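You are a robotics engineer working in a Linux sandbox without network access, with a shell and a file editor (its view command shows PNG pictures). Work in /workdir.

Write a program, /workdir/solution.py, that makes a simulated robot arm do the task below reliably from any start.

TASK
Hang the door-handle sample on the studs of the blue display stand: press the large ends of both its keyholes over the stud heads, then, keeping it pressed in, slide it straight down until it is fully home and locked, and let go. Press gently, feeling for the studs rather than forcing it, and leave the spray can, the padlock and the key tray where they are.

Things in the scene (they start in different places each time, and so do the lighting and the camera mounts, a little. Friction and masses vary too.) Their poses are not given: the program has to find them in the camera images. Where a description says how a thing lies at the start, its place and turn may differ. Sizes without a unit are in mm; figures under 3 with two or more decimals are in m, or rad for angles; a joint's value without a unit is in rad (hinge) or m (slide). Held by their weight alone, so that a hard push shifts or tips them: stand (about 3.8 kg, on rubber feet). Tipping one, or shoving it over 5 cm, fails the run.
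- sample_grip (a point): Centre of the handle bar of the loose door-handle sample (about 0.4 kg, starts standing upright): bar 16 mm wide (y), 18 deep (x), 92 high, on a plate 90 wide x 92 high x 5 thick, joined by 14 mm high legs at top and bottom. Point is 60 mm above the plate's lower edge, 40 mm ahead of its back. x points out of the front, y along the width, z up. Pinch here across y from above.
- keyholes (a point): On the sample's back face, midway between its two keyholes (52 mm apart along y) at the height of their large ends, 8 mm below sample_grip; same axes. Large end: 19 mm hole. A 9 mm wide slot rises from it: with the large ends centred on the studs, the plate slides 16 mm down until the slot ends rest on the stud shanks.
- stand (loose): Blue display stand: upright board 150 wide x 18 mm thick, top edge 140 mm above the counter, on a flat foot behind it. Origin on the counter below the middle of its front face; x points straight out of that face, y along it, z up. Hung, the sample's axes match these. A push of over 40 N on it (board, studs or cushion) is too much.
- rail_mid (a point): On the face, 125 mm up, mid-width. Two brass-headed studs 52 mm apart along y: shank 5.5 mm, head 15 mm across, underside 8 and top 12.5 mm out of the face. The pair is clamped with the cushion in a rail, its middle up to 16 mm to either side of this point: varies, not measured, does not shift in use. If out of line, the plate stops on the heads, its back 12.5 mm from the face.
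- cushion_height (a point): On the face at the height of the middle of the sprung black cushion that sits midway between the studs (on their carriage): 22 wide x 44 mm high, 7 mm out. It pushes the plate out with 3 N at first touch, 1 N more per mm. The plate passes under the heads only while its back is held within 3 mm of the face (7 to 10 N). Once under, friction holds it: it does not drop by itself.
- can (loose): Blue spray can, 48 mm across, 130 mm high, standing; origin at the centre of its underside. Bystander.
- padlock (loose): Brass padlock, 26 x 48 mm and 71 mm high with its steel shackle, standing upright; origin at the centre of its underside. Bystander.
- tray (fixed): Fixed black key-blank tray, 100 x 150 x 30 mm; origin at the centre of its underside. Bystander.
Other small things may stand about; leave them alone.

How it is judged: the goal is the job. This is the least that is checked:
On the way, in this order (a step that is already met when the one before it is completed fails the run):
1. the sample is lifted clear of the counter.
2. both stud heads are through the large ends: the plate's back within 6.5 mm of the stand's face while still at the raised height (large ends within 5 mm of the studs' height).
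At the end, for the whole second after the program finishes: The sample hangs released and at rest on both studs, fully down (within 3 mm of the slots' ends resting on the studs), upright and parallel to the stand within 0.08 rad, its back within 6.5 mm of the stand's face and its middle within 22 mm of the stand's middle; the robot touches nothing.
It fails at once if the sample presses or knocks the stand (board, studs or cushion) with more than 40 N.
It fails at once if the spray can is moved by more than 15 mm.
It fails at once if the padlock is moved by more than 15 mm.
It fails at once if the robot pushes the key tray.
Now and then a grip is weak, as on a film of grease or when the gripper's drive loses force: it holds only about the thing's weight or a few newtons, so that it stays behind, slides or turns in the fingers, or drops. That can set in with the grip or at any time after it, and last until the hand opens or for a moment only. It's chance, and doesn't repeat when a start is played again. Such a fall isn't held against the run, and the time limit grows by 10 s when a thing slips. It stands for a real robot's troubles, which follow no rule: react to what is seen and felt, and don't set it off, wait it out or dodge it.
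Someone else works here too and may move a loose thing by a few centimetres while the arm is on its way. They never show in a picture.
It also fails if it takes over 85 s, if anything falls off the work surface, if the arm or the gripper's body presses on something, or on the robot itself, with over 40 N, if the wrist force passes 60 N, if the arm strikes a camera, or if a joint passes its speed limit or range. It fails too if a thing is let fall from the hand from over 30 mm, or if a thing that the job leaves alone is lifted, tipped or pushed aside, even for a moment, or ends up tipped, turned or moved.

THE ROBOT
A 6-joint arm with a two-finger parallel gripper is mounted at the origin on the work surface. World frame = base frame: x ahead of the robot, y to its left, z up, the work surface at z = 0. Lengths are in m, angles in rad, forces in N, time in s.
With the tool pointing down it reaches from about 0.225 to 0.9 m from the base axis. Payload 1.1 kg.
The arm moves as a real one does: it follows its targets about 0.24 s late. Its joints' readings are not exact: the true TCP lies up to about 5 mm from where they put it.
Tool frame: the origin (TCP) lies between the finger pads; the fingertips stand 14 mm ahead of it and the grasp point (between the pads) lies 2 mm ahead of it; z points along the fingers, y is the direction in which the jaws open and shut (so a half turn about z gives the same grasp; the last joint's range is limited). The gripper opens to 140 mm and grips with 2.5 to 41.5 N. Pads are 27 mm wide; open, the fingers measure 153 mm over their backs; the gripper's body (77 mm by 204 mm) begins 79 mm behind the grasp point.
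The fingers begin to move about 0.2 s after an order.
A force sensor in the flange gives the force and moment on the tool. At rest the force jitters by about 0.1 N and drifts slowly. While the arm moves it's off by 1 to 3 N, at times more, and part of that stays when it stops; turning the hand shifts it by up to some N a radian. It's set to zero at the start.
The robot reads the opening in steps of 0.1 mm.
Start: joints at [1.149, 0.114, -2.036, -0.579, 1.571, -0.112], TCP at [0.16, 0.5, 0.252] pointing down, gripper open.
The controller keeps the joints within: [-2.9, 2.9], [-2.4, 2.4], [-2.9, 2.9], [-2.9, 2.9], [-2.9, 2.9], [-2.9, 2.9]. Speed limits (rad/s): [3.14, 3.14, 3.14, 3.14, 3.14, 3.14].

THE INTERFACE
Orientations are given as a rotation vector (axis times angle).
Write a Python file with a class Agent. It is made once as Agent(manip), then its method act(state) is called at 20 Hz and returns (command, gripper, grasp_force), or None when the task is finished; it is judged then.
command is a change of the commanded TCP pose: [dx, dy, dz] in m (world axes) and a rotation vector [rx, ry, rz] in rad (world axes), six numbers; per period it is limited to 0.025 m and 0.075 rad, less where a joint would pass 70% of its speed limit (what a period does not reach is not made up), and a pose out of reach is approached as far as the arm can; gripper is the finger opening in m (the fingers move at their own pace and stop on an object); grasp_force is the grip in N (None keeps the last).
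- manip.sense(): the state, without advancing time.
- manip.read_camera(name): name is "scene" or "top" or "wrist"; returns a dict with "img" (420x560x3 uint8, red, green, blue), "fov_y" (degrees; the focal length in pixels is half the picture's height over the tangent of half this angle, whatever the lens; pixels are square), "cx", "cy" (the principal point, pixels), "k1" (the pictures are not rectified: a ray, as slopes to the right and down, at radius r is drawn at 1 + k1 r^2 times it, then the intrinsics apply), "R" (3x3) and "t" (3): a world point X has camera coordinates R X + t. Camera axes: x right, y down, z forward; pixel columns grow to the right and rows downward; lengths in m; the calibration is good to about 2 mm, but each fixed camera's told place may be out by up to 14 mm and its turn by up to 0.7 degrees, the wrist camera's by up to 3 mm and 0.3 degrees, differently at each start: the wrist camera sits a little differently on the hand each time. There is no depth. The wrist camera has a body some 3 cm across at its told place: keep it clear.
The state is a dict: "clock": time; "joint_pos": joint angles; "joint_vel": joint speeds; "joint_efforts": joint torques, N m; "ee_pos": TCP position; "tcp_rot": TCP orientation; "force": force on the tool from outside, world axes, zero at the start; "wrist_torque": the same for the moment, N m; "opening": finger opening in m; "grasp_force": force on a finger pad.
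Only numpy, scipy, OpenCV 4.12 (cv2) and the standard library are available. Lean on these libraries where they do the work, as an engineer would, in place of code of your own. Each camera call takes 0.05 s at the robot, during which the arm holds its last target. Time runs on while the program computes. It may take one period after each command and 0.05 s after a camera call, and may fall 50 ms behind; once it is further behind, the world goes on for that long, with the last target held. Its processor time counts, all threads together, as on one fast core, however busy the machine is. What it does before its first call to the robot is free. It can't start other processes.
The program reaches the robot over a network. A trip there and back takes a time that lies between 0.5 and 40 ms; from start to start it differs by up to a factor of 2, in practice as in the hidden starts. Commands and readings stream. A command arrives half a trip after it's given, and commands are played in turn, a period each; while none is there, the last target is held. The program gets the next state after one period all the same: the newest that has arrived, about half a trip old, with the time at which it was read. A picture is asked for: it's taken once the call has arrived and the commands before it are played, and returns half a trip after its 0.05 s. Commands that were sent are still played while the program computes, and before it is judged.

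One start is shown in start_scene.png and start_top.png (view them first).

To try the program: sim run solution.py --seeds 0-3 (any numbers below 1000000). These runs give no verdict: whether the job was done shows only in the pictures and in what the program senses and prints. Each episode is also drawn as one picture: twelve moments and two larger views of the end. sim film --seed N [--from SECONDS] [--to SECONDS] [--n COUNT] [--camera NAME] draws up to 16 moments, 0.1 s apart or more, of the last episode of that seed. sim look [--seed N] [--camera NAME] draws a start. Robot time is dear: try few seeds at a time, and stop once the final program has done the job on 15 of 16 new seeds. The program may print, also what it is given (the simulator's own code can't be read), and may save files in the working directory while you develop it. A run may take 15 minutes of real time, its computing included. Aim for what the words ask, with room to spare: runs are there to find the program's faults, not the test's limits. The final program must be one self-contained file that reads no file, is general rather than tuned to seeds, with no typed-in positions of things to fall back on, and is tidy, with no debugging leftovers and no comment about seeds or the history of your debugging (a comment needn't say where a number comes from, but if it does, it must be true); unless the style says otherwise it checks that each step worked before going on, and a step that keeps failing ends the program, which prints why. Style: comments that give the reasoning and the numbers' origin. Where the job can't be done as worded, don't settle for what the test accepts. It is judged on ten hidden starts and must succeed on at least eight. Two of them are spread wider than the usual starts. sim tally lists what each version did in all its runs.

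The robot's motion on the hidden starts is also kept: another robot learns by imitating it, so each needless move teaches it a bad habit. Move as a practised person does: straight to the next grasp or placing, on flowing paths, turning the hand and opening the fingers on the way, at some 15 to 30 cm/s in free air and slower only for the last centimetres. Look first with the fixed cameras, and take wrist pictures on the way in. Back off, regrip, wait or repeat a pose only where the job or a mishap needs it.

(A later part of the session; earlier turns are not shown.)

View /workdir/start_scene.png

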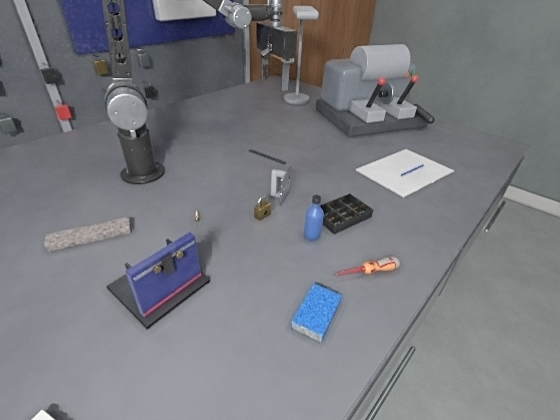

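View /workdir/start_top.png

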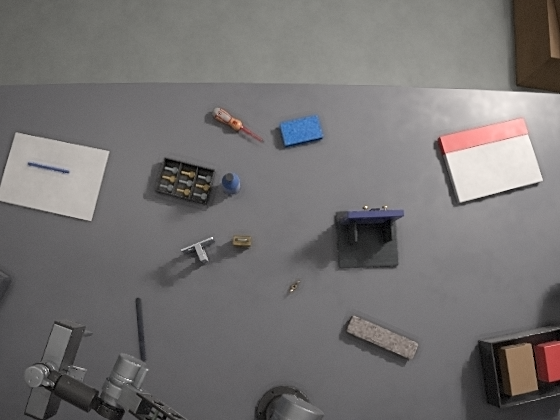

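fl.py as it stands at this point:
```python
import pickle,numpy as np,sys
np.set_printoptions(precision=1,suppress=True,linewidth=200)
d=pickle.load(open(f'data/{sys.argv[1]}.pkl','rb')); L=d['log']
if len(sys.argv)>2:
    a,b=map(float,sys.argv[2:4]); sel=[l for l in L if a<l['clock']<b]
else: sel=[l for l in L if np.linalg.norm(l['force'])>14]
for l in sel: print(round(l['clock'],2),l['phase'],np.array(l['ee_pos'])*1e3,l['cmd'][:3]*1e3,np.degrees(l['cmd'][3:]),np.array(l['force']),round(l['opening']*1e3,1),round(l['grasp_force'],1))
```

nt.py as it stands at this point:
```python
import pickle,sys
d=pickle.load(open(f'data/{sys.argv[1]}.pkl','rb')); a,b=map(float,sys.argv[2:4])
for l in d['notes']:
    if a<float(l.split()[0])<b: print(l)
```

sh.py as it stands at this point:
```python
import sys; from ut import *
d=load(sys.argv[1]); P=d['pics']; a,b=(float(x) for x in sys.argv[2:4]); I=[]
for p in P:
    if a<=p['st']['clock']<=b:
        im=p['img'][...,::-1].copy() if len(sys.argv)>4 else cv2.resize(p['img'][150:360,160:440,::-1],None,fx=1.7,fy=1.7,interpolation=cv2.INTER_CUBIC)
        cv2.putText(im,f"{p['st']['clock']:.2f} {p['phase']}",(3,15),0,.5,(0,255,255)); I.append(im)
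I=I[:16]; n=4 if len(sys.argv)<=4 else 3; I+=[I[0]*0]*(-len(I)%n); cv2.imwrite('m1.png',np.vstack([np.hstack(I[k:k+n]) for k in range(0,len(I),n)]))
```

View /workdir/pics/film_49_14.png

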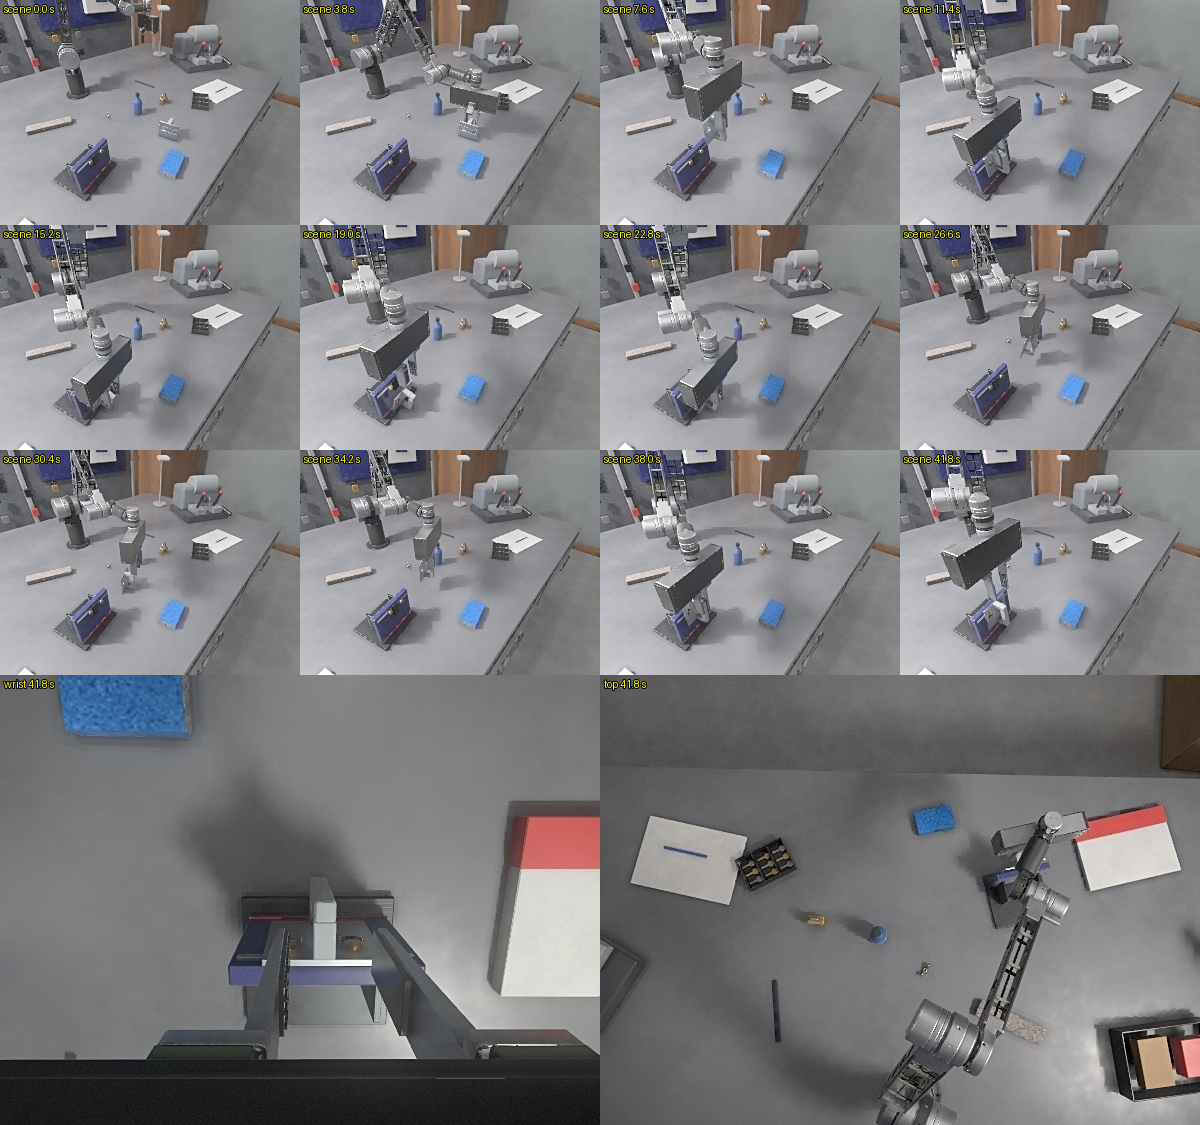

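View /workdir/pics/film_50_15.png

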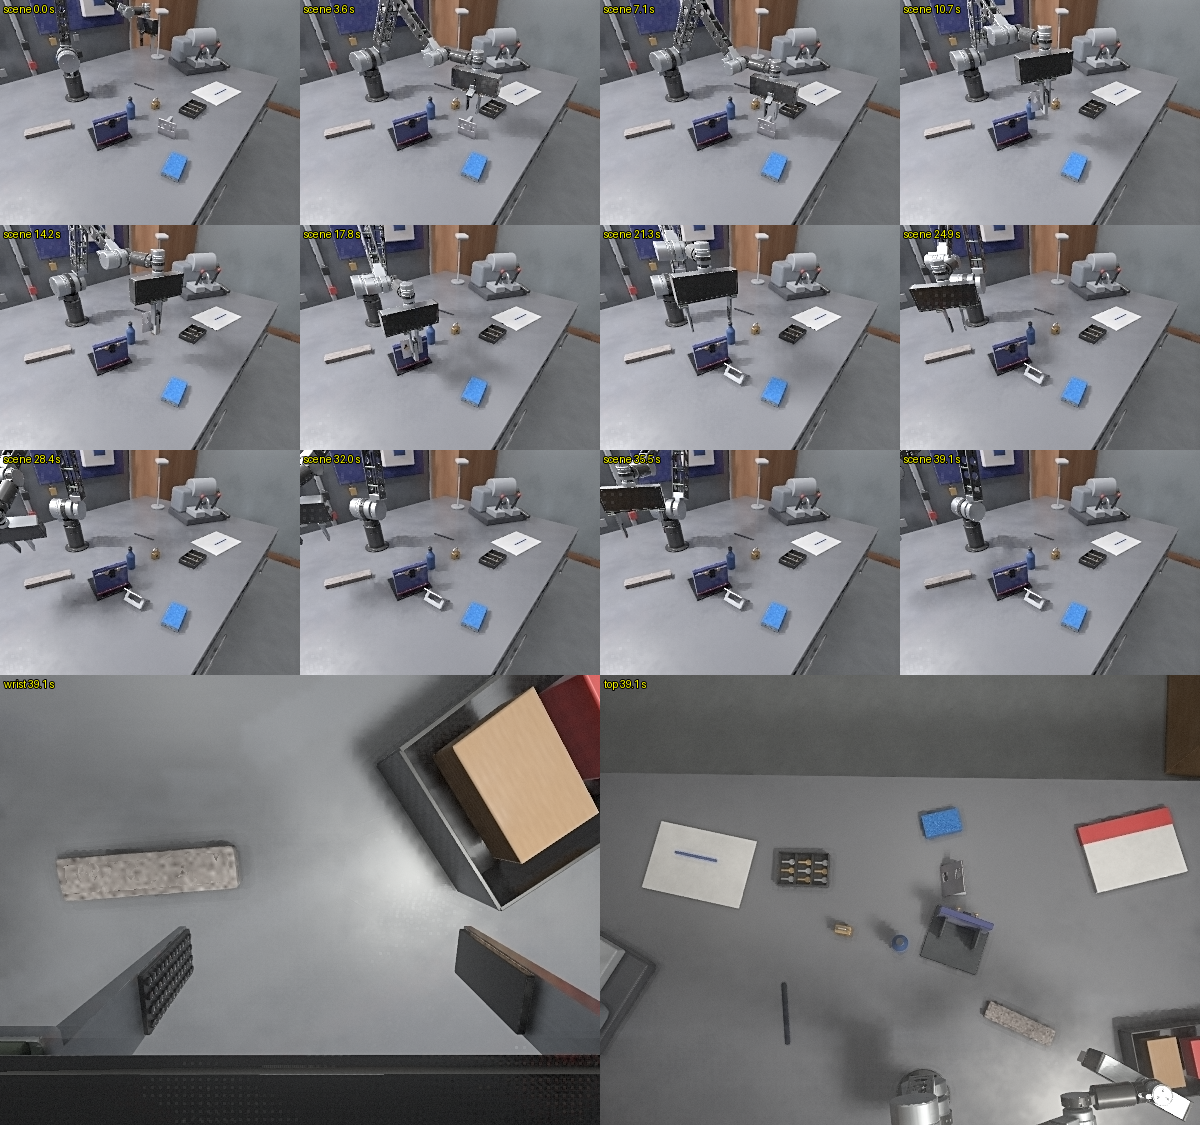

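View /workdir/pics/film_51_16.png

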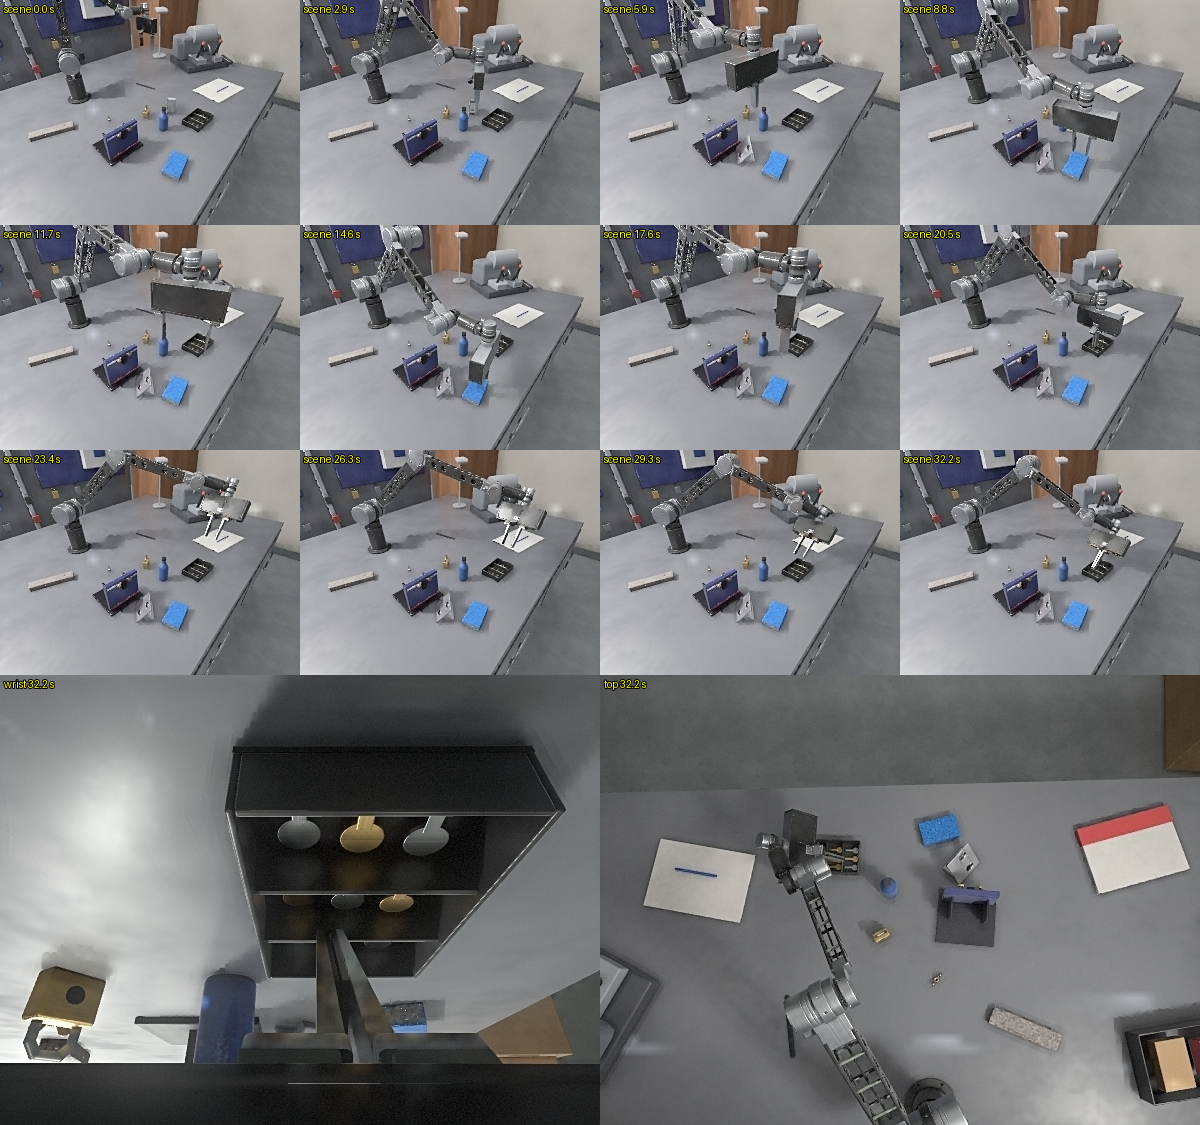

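```bash
cd /workdir && python3 fl.py run15_0 4.2 5.1; echo; python3 fl.py run15_0 17.5 19.6; echo; python3 fl.py run16_0 5.0 5.9; echo;  python3 fl.py run14_0 9.5 12.5; python3 nt.py run15_0 7.7 16.2 | grep -v held
```

```bash
cd /workdir && cat > t33.py <<'E'
import pickle,glob,numpy as np
for f in sorted(glob.glob('data/run*.pkl')):
    L=pickle.load(open(f,'rb'))['log']
    g=[(l['grasp_force'],round(l['clock'],2),l['phase']) for l in L if l.get('phase','').startswith(('bring','hang')) and l['opening']>0.012]
    if g: print(f,min(g),max(g)[0])
E
python3 t33.py; python3 sh.py run15_0 19 22.2 full
```

View /workdir/m1.png

```text
4.21 pick [650.4 117.8  62.4] [650.1 117.   59.6] [100.4   0. ] [-1.4  0.4  0.5] 43.9 0.0
4.26 pick [650.7 117.8  62.2] [650.1 117.   59.6] [100.4   0. ] [-1.7  0.3  0.3] 40.5 0.0
4.31 pick [650.8 117.8  62.1] [650.1 117.   59.6] [100.4   0. ] [-1.5  0.4  0.4] 32.2 0.0
4.36 pick [650.8 117.8  62. ] [650.1 117.   59.6] [100.4   0. ] [-1.9  0.2  0.5] 22.2 0.0
4.41 bring [650.8 117.8  61.8] [650.1 117.   61.1] [100.4   0. ] [-1.  -0.2  2.2] 15.8 41.5
4.46 bring [650.9 117.8  61.8] [650.1 117.   64.6] [100.4   0. ] [-3.   0.2  3.4] 15.8 41.5
4.51 bring [650.9 117.8  61.8] [650.1 117.   70.1] [100.4   0. ] [-3.2 -0.   3.6] 15.8 41.5
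4.56 bring [650.9 117.8  61.8] [650.1 117.   77.6] [100.4   0. ] [-3.3  0.2  3.4] 15.8 41.5
4.61 bring [650.8 117.8  61.8] [650.1 117.   87.1] [100.4   0. ] [-1.6  0.8  0.6] 15.9 20.5
4.66 bring [650.2 117.7  62.2] [650.1 117.   98.6] [100.4   0. ] [-0.6  0.3 -1.7] 15.9 14.4
4.71 bring [649.4 117.6  64. ] [650.1 117.  112.1] [100.4   0. ] [-0.3  0.8 -2.4] 15.9 13.8
4.76 bring [648.7 117.5  67.9] [650.1 117.  126.1] [100.4   0. ] [-0.   0.8 -2.5] 15.9 13.7
4.81 bring [648.5 117.4  74.1] [650.1 117.  140.1] [100.4   0. ] [-0.7  0.6 -2.7] 15.9 13.7
4.86 bring [648.6 117.4  82.5] [650.1 117.  154.1] [100.4   0. ] [-0.4  0.9 -2.6] 15.9 13.7
4.97 recover/locate [649.3 117.5 106.1] [650.1 117.  184.5] [100.4   0. ] [-0.7 -0.3 -0.1] 10.1 0.0
5.02 recover/locate [650.5 117.6 118.2] [650.  117.1 197.8] [100.4   0. ] [0.5 0.3 2. ] 3.5 0.0
5.07 recover/locate [651.  117.7 128.5] [649.8 117.2 209.5] [100.4   0. ] [-1.  -0.2  1. ] 1.2 0.0

17.55 hang/press [ 539.5 -120.3  135.1] [ 533.7 -119.7  133.3] [-17.7  -0.3] [ 8.7 -3.8 -8.4] 15.8 41.5
17.6 hang/press [ 538.9 -120.1  135.1] [ 533.  -119.5  133.3] [-17.7  -0.3] [ 8.9 -4.1 -8.3] 15.8 41.5
17.65 hang/slide [ 538.3 -119.9  135.2] [ 533.  -119.5  131.8] [-17.7  -0.3] [ 9.6 -3.8 -9.2] 15.8 41.5
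17.76 hang/slide [ 537.  -119.5  135.3] [ 533.  -119.6  130.3] [-17.7  -0.3] [ 11.3  -4.4 -10.3] 15.8 41.5
17.81 hang/slide [ 536.6 -119.3  135.4] [ 533.  -119.6  128.8] [-17.7  -0.3] [ 13.3  -4.7 -11.7] 15.8 41.5
17.86 hang/slide [ 536.6 -119.3  135.5] [ 533.1 -119.7  127.3] [-17.7  -0.3] [ 13.7  -5.  -12.8] 15.8 41.5
17.91 hang/slide [ 536.6 -119.3  135.5] [ 533.2 -119.8  125.8] [-17.7  -0.3] [ 13.7  -4.9 -11.6] 15.8 41.5
17.96 hang/slide [ 536.6 -119.4  135.4] [ 533.2 -119.8  124.3] [-17.7  -0.3] [12.  -4.2 -8.4] 15.8 41.5
18.01 hang/slide [ 536.7 -119.4  135.1] [ 533.1 -119.9  122.8] [-17.7  -0.3] [ 7.2 -3.   0. ] 16.1 3.0
18.06 hang/slide [ 537.1 -119.6  134.8] [ 532.9 -119.9  121.3] [-17.7  -0.3] [ 6.7 -3.3  0.7] 16.1 3.0
18.11 hang/slide [ 537.2 -119.8  133.9] [ 532.8 -119.8  119.8] [-17.7  -0.3] [ 6.4 -3.7  0.9] 15.9 3.0
18.16 hang/slide [ 537.2 -120.   132.6] [ 532.7 -119.8  118.3] [-17.7  -0.3] [ 5.6 -3.7  2. ] 15.9 3.0
18.21 hang/slide [ 537.7 -120.   131.6] [ 532.5 -119.8  116.8] [-17.7  -0.3] [ 5.3 -1.7  5.4] 16.1 3.0
18.26 hang/slide [ 537.7 -120.   130.3] [ 532.4 -119.8  115.3] [-17.7  -0.3] [ 4.9 -2.2  5.9] 16.1 3.0
18.31 hang/slide [ 537.1 -119.8  128.4] [ 532.2 -119.7  113.8] [-17.7  -0.3] [ 4.4 -1.6  6.3] 16.1 3.0
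18.36 hang/slide [ 536.4 -119.6  126.3] [ 532.1 -119.7  113.2] [-17.7  -0.3] [ 4.2 -1.7  6.8] 16.1 3.0
18.41 hang/slide [ 536.  -119.4  124.5] [ 531.9 -119.7  112.6] [-17.7  -0.3] [ 3.4 -1.9  6.3] 16.1 3.0
18.46 hang/slide [ 535.7 -119.3  122.8] [ 531.8 -119.7  112. ] [-17.7  -0.3] [ 2.8 -1.4  7.3] 16.1 3.0
18.51 hang/slide [ 535.4 -119.2  121.2] [ 531.6 -119.6  111.4] [-17.7  -0.3] [ 2.5 -1.3  7.2] 16.1 3.0
18.56 hang/slide [ 535.2 -119.1  119.9] [ 531.5 -119.6  110.8] [-17.7  -0.3] [ 2.2 -0.8  6.8] 16.1 3.0
18.61 hang/slide [ 535.  -119.1  118.8] [ 531.3 -119.6  110.2] [-17.7  -0.3] [ 2.1 -0.7  6.5] 16.1 3.0
18.66 hang/slide [ 534.8 -119.   117.9] [ 531.2 -119.6  109.6] [-17.7  -0.3] [ 2.2 -1.1  7.1] 16.1 3.0
18.71 hang/slide [ 534.7 -119.   117.2] [ 531.  -119.5  109. ] [-17.7  -0.3] [ 2.4 -1.2  7.1] 16.1 3.0
18.76 hang/slide [ 534.6 -118.9  116.5] [ 530.9 -119.5  108.4] [-17.7  -0.3] [ 2.3 -1.2  7.3] 16.1 3.0
18.81 hang/slide [ 534.4 -118.9  115.9] [ 530.7 -119.5  107.8] [-17.7  -0.3] [ 2.2 -0.8  7.5] 16.1 3.0
18.86 hang/slide [ 534.3 -118.9  115.2] [ 530.7 -119.5  107.2] [-17.7  -0.3] [ 2.4 -1.1  7.5] 16.1 3.0
18.91 hang/slide [ 534.2 -118.8  114.6] [ 530.7 -119.6  106.6] [-17.7  -0.3] [ 2.5 -0.9  7.3] 16.1 3.0
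18.96 hang/slide [ 534.1 -118.8  114. ] [ 530.7 -119.6  106. ] [-17.7  -0.3] [ 2.3 -1.3  7.6] 16.1 3.0
19.01 hang/slide [ 533.9 -118.8  113.4] [ 530.7 -119.6  105.4] [-17.7  -0.3] [ 2.3 -1.1  7.4] 16.1 3.0
19.06 hang/slide [ 533.8 -118.8  112.8] [ 530.7 -119.6  104.8] [-17.7  -0.3] [ 2.2 -0.9  7. ] 16.1 3.0
19.11 hang/slide [ 533.7 -118.8  112.2] [ 530.7 -119.6  104.2] [-17.7  -0.3] [ 2.2 -0.8  6.7] 16.1 3.0
19.16 hang/slide [ 533.7 -118.8  111.6] [ 530.7 -119.6  103.6] [-17.7  -0.3] [ 2.2 -0.7  7.5] 16.1 3.0
19.21 hang/slide [ 533.6 -118.7  111. ] [ 530.7 -119.7  103. ] [-17.7  -0.3] [ 2.1 -1.   7.3] 16.1 3.0
19.26 recover/let_go [ 533.6 -118.7  110.3] [ 531.2 -119.5  104.4] [-17.7  -0.3] [ 1.8 -0.8  6.8] 16.1 3.0
19.31 recover/let_go [ 533.9 -118.8  110.1] [ 532.3 -119.1  107.2] [-17.7  -0.3] [ 0.9  0.7 11.5] 15.7 41.5
19.36 recover/let_go [ 534.3 -118.9  110. ] [ 533.2 -118.8  109.4] [-17.7  -0.3] [ 1.9  0.9 12.5] 15.7 41.5
19.41 recover/let_go [ 534.6 -119.   110. ] [ 533.6 -118.7  110.3] [-17.7  -0.3] [ 2.5  1.1 13. ] 15.7 41.5
19.46 recover/let_go [ 534.7 -119.1  110. ] [ 533.6 -118.7  110.3] [-17.7  -0.3] [ 2.   0.9 11.9] 15.7 41.5
19.51 recover/locate [ 533.3 -119.2  108.9] [ 533.6 -118.7  111.8] [-17.7  -0.3] [ 1.1 -3.3 -0.3] 19.3 0.0
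19.56 recover/locate [ 531.9 -118.7  108. ] [ 533.6 -118.7  115.3] [-17.7  -0.3] [ 0.6 -3.   0.1] 27.6 0.0

5.06 bring [613.  156.9 251.1] [634.4  77.  240.2] [ 9.5 -0. ] [-3.1  0.5 -5.9] 15.8 41.5
5.11 bring [616.2 144.9 250.2] [638.1  63.6 238.3] [ 7.7 -0. ] [-3.3  0.5 -4.5] 15.8 41.5
5.16 bring [618.8 134.9 249.1] [641.7  50.3 236.3] [ 5.8 -0. ] [-2.5  1.9 -3.2] 15.8 41.5
5.21 bring [621.6 124.5 247.8] [645.4  36.9 234.4] [ 3.9 -0. ] [-4.5  2.4 -3. ] 15.8 41.5
5.26 bring [624.8 111.9 245.8] [649.   23.8 232.5] [ 2.1 -0. ] [-4.   1.6 -3.7] 15.9 2.5
5.31 bring [628.5  97.4 243.3] [652.2  12.1 230.9] [ 0.5 -0. ] [-5.   2.7 -4.8] 15.9 2.5
5.36 recover/set_down [632.6  82.1 240.8] [654.9   2.2 229.4] [-0.9 -0. ] [-4.6  1.5 -4.1] 15.9 2.5
5.47 recover/set_down [641.4  50.4 236. ] [658.6 -11.5 227.5] [-2.8 -0. ] [-2.7  1.7 -5.3] 15.9 2.5
5.52 recover/set_down [644.9  38.2 234.4] [659.7 -15.3 226.9] [-3.4 -0. ] [-1.9  0.9 -4.6] 15.8 2.5
5.57 recover/set_down [647.4  28.3 233. ] [660.2 -17.2 226.6] [-3.6 -0. ] [-2.7  1.9 -4.5] 15.1 2.3
5.62 recover/set_down [650.4  18.9 232.4] [660.3 -17.5 226.6] [-3.7 -0. ] [-5.1  1.7 -0.3] 6.5 0.0
5.67 recover/set_down [653.8   9.7 232.4] [660.3 -17.5 226.6] [-3.7 -0. ] [-3.7  1.9  0.7] 2.3 0.0
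5.72 recover/locate [656.3   1.6 231.8] [660.1 -16.5 227.7] [-3.7 -0. ] [-3.2  2.9  0.3] 0.7 0.0
5.88 recover/locate [659.6 -12.5 228.7] [658.6  -9.3 236.7] [-3.7 -0. ] [-3.3  3.  -0.5] 0.4 0.0

9.55 hang/press [ 673.4 -264.2  134.4] [ 669.  -266.1  133.3] [14.6  0.4] [ 0.1  0.8 -4.3] 15.8 41.5
9.6 hang/press [ 672.7 -264.5  134.4] [ 668.2 -266.3  133.3] [14.6  0.4] [-0.4  1.1 -4.2] 15.8 41.5
9.65 hang/press [ 672.  -264.7  134.4] [ 667.5 -266.5  133.3] [14.6  0.4] [-0.1  0.8 -4.1] 15.8 41.5
9.7 hang/press [ 671.3 -264.9  134.4] [ 666.8 -266.7  133.3] [14.6  0.4] [-0.2  0.7 -4.2] 15.8 41.5
9.75 hang/press [ 670.5 -265.2  134.5] [ 666.1 -266.9  133.3] [14.6  0.4] [-0.8  0.7 -2.1] 16.1 3.2
9.8 hang/press [ 670.3 -265.   134.9] [ 665.3 -267.1  133.3] [14.6  0.4] [ 0.8  2.5 -3.4] 16.2 3.0
9.85 hang/press [ 670.1 -264.9  135.3] [ 664.6 -267.2  133.3] [14.6  0.4] [ 2.4  2.9 -3.5] 16.2 3.0
9.9 hang/press [ 669.8 -264.9  135.6] [ 663.9 -267.4  133.3] [14.6  0.4] [ 2.8  3.1 -3.2] 16.1 3.0
9.95 hang/press [ 669.2 -265.   135.8] [ 663.2 -267.6  133.3] [14.6  0.4] [ 3.3  3.1 -3.1] 16.1 3.0
10.0 hang/press [ 668.6 -265.1  135.8] [ 662.4 -267.8  133.3] [14.6  0.4] [ 3.9  3.7 -2.5] 16.1 3.0
10.05 hang/press [ 667.9 -265.3  135.8] [ 661.7 -268.   133.3] [14.6  0.4] [ 5.   3.8 -2.8] 16.1 3.0
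10.1 hang/press [ 667.2 -265.5  135.8] [ 661.  -268.2  133.3] [14.6  0.4] [ 5.1  3.6 -2. ] 16.1 3.0
10.15 hang/press [ 666.5 -265.7  135.8] [ 660.2 -268.4  133.3] [14.6  0.4] [ 4.8  3.4 -1.8] 16.1 3.0
10.2 hang/press [ 665.8 -265.9  135.9] [ 659.5 -268.6  133.3] [14.6  0.4] [ 4.7  3.8 -2.1] 16.1 3.0
10.25 hang/press [ 665.1 -266.1  136. ] [ 658.8 -268.8  133.3] [14.6  0.4] [ 4.7  3.7 -1.4] 16.1 3.0
10.3 hang/press [ 664.3 -266.3  136. ] [ 658.1 -268.9  133.3] [14.6  0.4] [ 4.8  3.7 -1.9] 16.1 3.0
10.35 hang/press [ 663.6 -266.4  136. ] [ 657.3 -269.1  133.3] [14.6  0.4] [ 4.7  3.3 -2.1] 16.1 3.0
10.4 hang/press [ 662.9 -266.6  136. ] [ 656.6 -269.3  133.3] [14.6  0.4] [ 4.4  3.3 -1.8] 16.1 3.0
10.45 hang/press [ 662.2 -266.8  136. ] [ 655.9 -269.5  133.3] [14.6  0.4] [ 4.5  3.6 -1.9] 16.1 3.0
10.5 hang/press [ 661.4 -267.   136. ] [ 655.2 -269.7  133.3] [14.6  0.4] [ 4.6  3.6 -1.9] 16.1 3.0
10.55 hang/press [ 660.7 -267.2  136. ] [ 654.4 -269.9  133.3] [14.6  0.4] [ 4.7  3.6 -1.2] 16.1 3.0
10.6 hang/slide [ 660.  -267.4  136. ] [ 654.3 -269.9  131.8] [14.6  0.4] [ 4.7  3.3 -1.4] 16.1 3.0
10.71 hang/slide [ 658.4 -267.8  136. ] [ 654.2 -269.9  130.3] [14.6  0.4] [ 4.7  3.5 -1.8] 16.1 3.0
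10.76 hang/slide [ 657.8 -268.   136. ] [ 654.  -269.9  128.8] [14.6  0.4] [ 4.5  4.  -2. ] 16.1 3.0
10.81 hang/slide [ 657.3 -268.1  135.9] [ 653.9 -269.9  127.3] [14.6  0.4] [ 4.1  4.1 -1.6] 16.1 3.0
10.86 hang/slide [ 657.  -268.3  135.6] [ 653.8 -269.9  125.8] [14.6  0.4] [ 4.3  3.9 -1.7] 16.1 3.0
10.91 hang/slide [ 656.8 -268.3  135.3] [ 653.6 -269.9  124.3] [14.6  0.4] [ 4.   4.3 -0.9] 16.1 3.0
10.96 hang/slide [ 656.6 -268.4  134.8] [ 653.5 -269.9  122.8] [14.6  0.4] [ 4.2  4.1 -0.4] 16.1 3.0
11.01 hang/slide [ 656.7 -268.6  134.1] [ 653.3 -269.9  121.3] [14.6  0.4] [3.7 5.2 2.9] 16.1 3.0
11.06 hang/slide [ 656.9 -268.7  133.4] [ 653.1 -269.8  119.8] [14.6  0.4] [2.  6.  5.3] 16.1 3.0
11.11 hang/slide [ 656.8 -268.8  132.3] [ 653.  -269.8  118.3] [14.6  0.4] [1.1 5.9 5.8] 16.2 3.0
11.16 hang/slide [ 656.5 -268.8  131. ] [ 652.8 -269.7  116.8] [14.6  0.4] [-0.1  5.5  6. ] 16.2 3.0
11.21 hang/slide [ 656.3 -268.9  129.5] [ 652.6 -269.7  115.3] [14.6  0.4] [0.3 5.8 5.6] 16.2 3.0
11.26 hang/slide [ 656.1 -269.   128. ] [ 652.6 -269.6  113.8] [14.6  0.4] [0.2 5.6 5.9] 16.1 3.0
11.31 hang/slide [ 655.8 -269.   126.5] [ 652.6 -269.5  112.3] [14.6  0.4] [0.4 5.2 6.1] 16.1 3.0
11.36 hang/slide [ 655.6 -269.1  125. ] [ 652.6 -269.4  111.7] [14.6  0.4] [0.1 5.1 6.4] 16.1 3.0
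11.41 hang/slide [ 655.4 -269.1  123.5] [ 652.6 -269.4  111.1] [14.6  0.4] [-0.   5.8  6.1] 16.1 3.0
11.46 hang/slide [ 655.3 -269.1  122. ] [ 652.5 -269.3  110.5] [14.6  0.4] [-0.2  5.1  6.1] 16.1 3.0
11.51 hang/slide [ 655.2 -269.1  120.5] [ 652.5 -269.2  109.9] [14.6  0.4] [-0.5  5.   6.6] 16.1 3.0
11.56 hang/slide [ 655.1 -269.1  119.3] [ 652.5 -269.2  109.3] [14.6  0.4] [-0.2  4.8  6.3] 16.1 3.0
11.61 hang/slide [ 655.  -269.1  118.2] [ 652.5 -269.1  108.7] [14.6  0.4] [-0.1  5.1  6.4] 16.1 3.0
11.66 hang/slide [ 654.9 -269.1  117.3] [ 652.5 -269.   108.1] [14.6  0.4] [-0.1  4.8  6. ] 16.1 3.0
11.71 hang/slide [ 654.9 -269.1  116.6] [ 652.4 -269.   107.5] [14.6  0.4] [-0.1  4.8  6.2] 16.1 3.0
11.76 hang/slide [ 654.9 -269.1  116. ] [ 652.4 -268.9  106.9] [14.6  0.4] [-0.   4.7  6.1] 16.1 3.0
11.81 hang/slide [ 654.9 -269.1  115.3] [ 652.4 -268.8  106.3] [14.6  0.4] [0.  4.6 6. ] 16.1 3.0
11.86 hang/slide [ 654.8 -269.1  114.7] [ 652.4 -268.8  105.7] [14.6  0.4] [-0.2  4.9  5.7] 16.1 3.0
11.91 hang/slide [ 654.8 -269.1  114.1] [ 652.4 -268.7  105.1] [14.6  0.4] [-0.1  4.7  5.8] 16.1 3.0
11.96 hang/slide [ 654.8 -269.1  113.5] [ 652.4 -268.6  104.5] [14.6  0.4] [-0.1  4.8  5.5] 16.1 3.0
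12.01 hang/slide [ 654.8 -269.1  112.9] [ 652.3 -268.6  103.9] [14.6  0.4] [-0.2  4.4  6.1] 16.1 3.0
12.06 hang/slide [ 654.7 -269.1  112.3] [ 652.3 -268.5  103.3] [14.6  0.4] [-0.1  4.5  5.7] 16.1 3.0
12.11 hang/slide [ 654.7 -269.1  111.7] [ 652.3 -268.5  102.7] [14.6  0.4] [-0.3  4.2  5.9] 16.1 3.0
12.16 hang/slide [ 654.7 -269.1  111.1] [ 652.3 -268.4  102.1] [14.6  0.4] [-0.5  4.8  6.3] 16.1 3.2
12.21 hang/slide [ 654.7 -269.1  110.6] [ 652.3 -268.3  101.5] [14.6  0.4] [-0.3  4.6  6.4] 16.1 3.3
12.26 recover/let_go [ 654.7 -269.1  110.1] [ 652.7 -268.5  103. ] [14.6  0.4] [-0.3  5.   6.6] 16.1 3.3
12.31 recover/let_go [ 655.1 -268.8  109.9] [ 653.5 -268.7  105.8] [14.6  0.4] [-0.4  7.9 10.5] 15.4 41.2
12.36 recover/let_go [ 655.3 -268.9  109.9] [ 654.3 -269.   108.5] [14.6  0.4] [-2.   8.9 12. ] 15.4 41.3
12.41 recover/let_go [ 655.3 -268.9  109.8] [ 654.7 -269.1  110. ] [14.6  0.4] [-2.7  8.9 12.8] 15.4 41.3
12.46 recover/let_go [ 655.3 -268.9  109.8] [ 654.7 -269.1  110.1] [14.6  0.4] [-2.5  8.7 12.6] 15.4 41.3
7.7583 closed 0.0158 41.4987
7.7583 >> bring
10.4917 stand False [ 504.48 -105.17    0.    -20.62    0.      0.  ] 0.0 [ 28.46 120.41  91.89]
10.7583 stand True [ 498.68 -110.05   -1.07  -18.75   -0.01   -0.  ] 2.7634 [ 36.4  125.36  90.5 ]
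11.025 stand True [ 499.85 -109.73   -0.98  -18.2    -0.03    0.  ] 2.7515 [ 38.67 142.84  90.86]
11.2917 stand True [ 499.26 -111.5    -0.75  -18.13   -0.02   -0.  ] 2.6856 [ 37.65 129.09  89.58]
11.5583 stand True [ 499.05 -111.36   -0.99  -18.18   -0.02   -0.  ] 2.5884 [35.25 78.16 88.54]
12.025 stand False [ 499.05 -111.36   -0.99  -18.18   -0.02   -0.  ] 2.5884 [29.18 -5.33 67.5 ]
12.9083 stand False [ 499.05 -111.36   -0.99  -18.18   -0.02   -0.  ] 2.5884 [26.54  6.89 84.35]
13.175 stand False [ 499.05 -111.36   -0.99  -18.18   -0.02   -0.  ] 2.5884 [ 28.05  49.52 100.73]
13.4417 stand False [ 499.05 -111.36   -0.99  -18.18   -0.02   -0.  ] 2.5884 [ 28.89 110.42  96.5 ]
13.7083 stand False [ 499.05 -111.36   -0.99  -18.18   -0.02   -0.  ] 2.5884 [ 29.72 144.07  92.19]
13.975 stand True [ 499.49 -110.34   -0.83  -18.06   -0.04    0.  ] 3.0264 [ 31.03 155.93  91.76]
14.2417 stand True [ 499.83 -108.98   -0.97  -17.91   -0.02    0.  ] 2.4318 [ 31.15 177.35  91.02]
14.5083 stand True [ 499.57 -110.17   -1.04  -18.15   -0.     -0.  ] 1.9854 [ 29.95 166.58  89.61]
14.7667 stand True [ 498.84 -112.14   -0.88  -18.14   -0.01   -0.  ] 1.7644 [ 30.94 121.1   89.04]
15.025 stand True [ 498.88 -111.41   -1.02  -18.22   -0.02    0.  ] 1.5827 [30.98 64.51 87.71]
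15.4833 stand True [ 498.77 -110.49   -1.06  -18.19    0.      0.  ] 1.5827 [28.95 -7.67 56.58]
15.9417 stand True [ 499.73 -109.15   -1.13  -18.12    0.      0.  ] 1.5827 [22.75 -3.06  4.1 ]
16.1 stand True [ 499.86 -108.93   -1.12  -17.84    0.      0.  ] 1.5827 [23.   -1.82  2.57]
16.1 press [23.   -1.82  2.57] [21.5  -1.82  2.57] [0. 0. 0.]
16.1 >> hang/press
16.15 press [22.85 -1.23  2.12] [20.   -1.82  2.57] [-0.01  0.07 -0.22]
```

```text
data/run0_0.pkl (41.490424275398254, 5.67, 'bring') 41.50706112384796
data/run10_0.pkl (14.683873951435089, 4.12, 'bring') 41.529507637023926
data/run11_0.pkl (41.49536490440369, 5.64, 'bring') 41.51017963886261
data/run11_1.pkl (2.997818324583932, 4.72, 'bring') 41.51309072971344
data/run12_0.pkl (41.48887574672699, 5.88, 'bring') 41.51065707206726
data/run13_0.pkl (2.9134954721666873, 5.0, 'bring') 41.52214050292969
data/run14_0.pkl (2.982766181230545, 10.96, 'hang/slide') 41.50509595870972
data/run15_0.pkl (2.9899613186717033, 18.06, 'hang/slide') 41.50274991989136
data/run16_0.pkl (2.500402294099331, 5.26, 'bring') 41.50052189826965
data/run1_0.pkl (41.4857017993927, 6.68, 'bring') 41.499146819114685
data/run2_0.pkl (41.49407744407654, 8.73, 'bring') 41.508609652519226
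data/run2_1.pkl (41.49391293525696, 7.5, 'bring') 41.50725066661835
data/run3_0.pkl (41.48863971233368, 5.6, 'bring') 41.50264263153076
data/run4_0.pkl (41.48754358291626, 3.71, 'bring') 41.50082767009735
data/run5_0.pkl (41.49327099323273, 5.19, 'bring') 41.51131331920624
data/run5_1.pkl (2.9975435939559247, 5.31, 'bring') 41.72233913093805
data/run6_0.pkl (41.47729933261871, 4.01, 'bring') 41.493210196495056
data/run6_1.pkl (41.48786723613739, 5.28, 'bring') 41.50842368602753
data/run7_0.pkl (22.872726917266846, 4.58, 'bring') 41.499677896499634
data/run8_0.pkl (40.964858950901544, 3.42, 'bring') 41.065168933237146
data/run8_1.pkl (41.481637358665466, 4.55, 'bring') 41.51926852762699
data/run9_0.pkl (41.485079526901245, 5.32, 'bring') 41.507248878479004
19.0083 slide [ -1.25   0.19 -21.3 ] [ -4.2   -3.36 -27.24] [ 0.55  2.14 11.16]
19.0583 slide [ -1.37   0.18 -21.91] [ -4.2   -3.38 -27.84] [ 0.43  2.33 10.85]
19.1083 slide [ -1.45   0.16 -22.52] [ -4.2   -3.4  -28.44] [ 0.35  2.39 10.54]
19.1583 slide [ -1.5    0.16 -23.13] [ -4.2   -3.41 -29.04] [ 0.36  2.49 11.26]
19.2083 slide [ -1.57   0.15 -23.76] [ -4.2   -3.43 -29.64] [ 0.29  2.22 11.1 ]
19.2583 >> recover/let_go
19.5083 >> recover/locate
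20.7583 hung [-0.    0.96  2.06  0.1   0.    0.  ] 0.1923
20.7583 hung [-0.    0.96 11.25 -0.75  0.    0.  ] 0.1923
20.7583 hung [ 0.    0.93 11.37 -0.74  0.    0.  ] 0.1923
20.7583 locate None
22.1083 hung [ 0.04  0.17 -8.56  0.05  0.    0.  ] 0.1923
22.1083 hung [ 0.03 -0.14  1.62 -1.18  0.    0.  ] 0.0385
22.1083 hung [ 0.05 -0.33  4.35 -1.15  0.    0.  ] 0.0385
22.1083 locate [ 287.98 -211.73   -2.33  -28.48    0.      0.  ]
22.1083 >> pick
```

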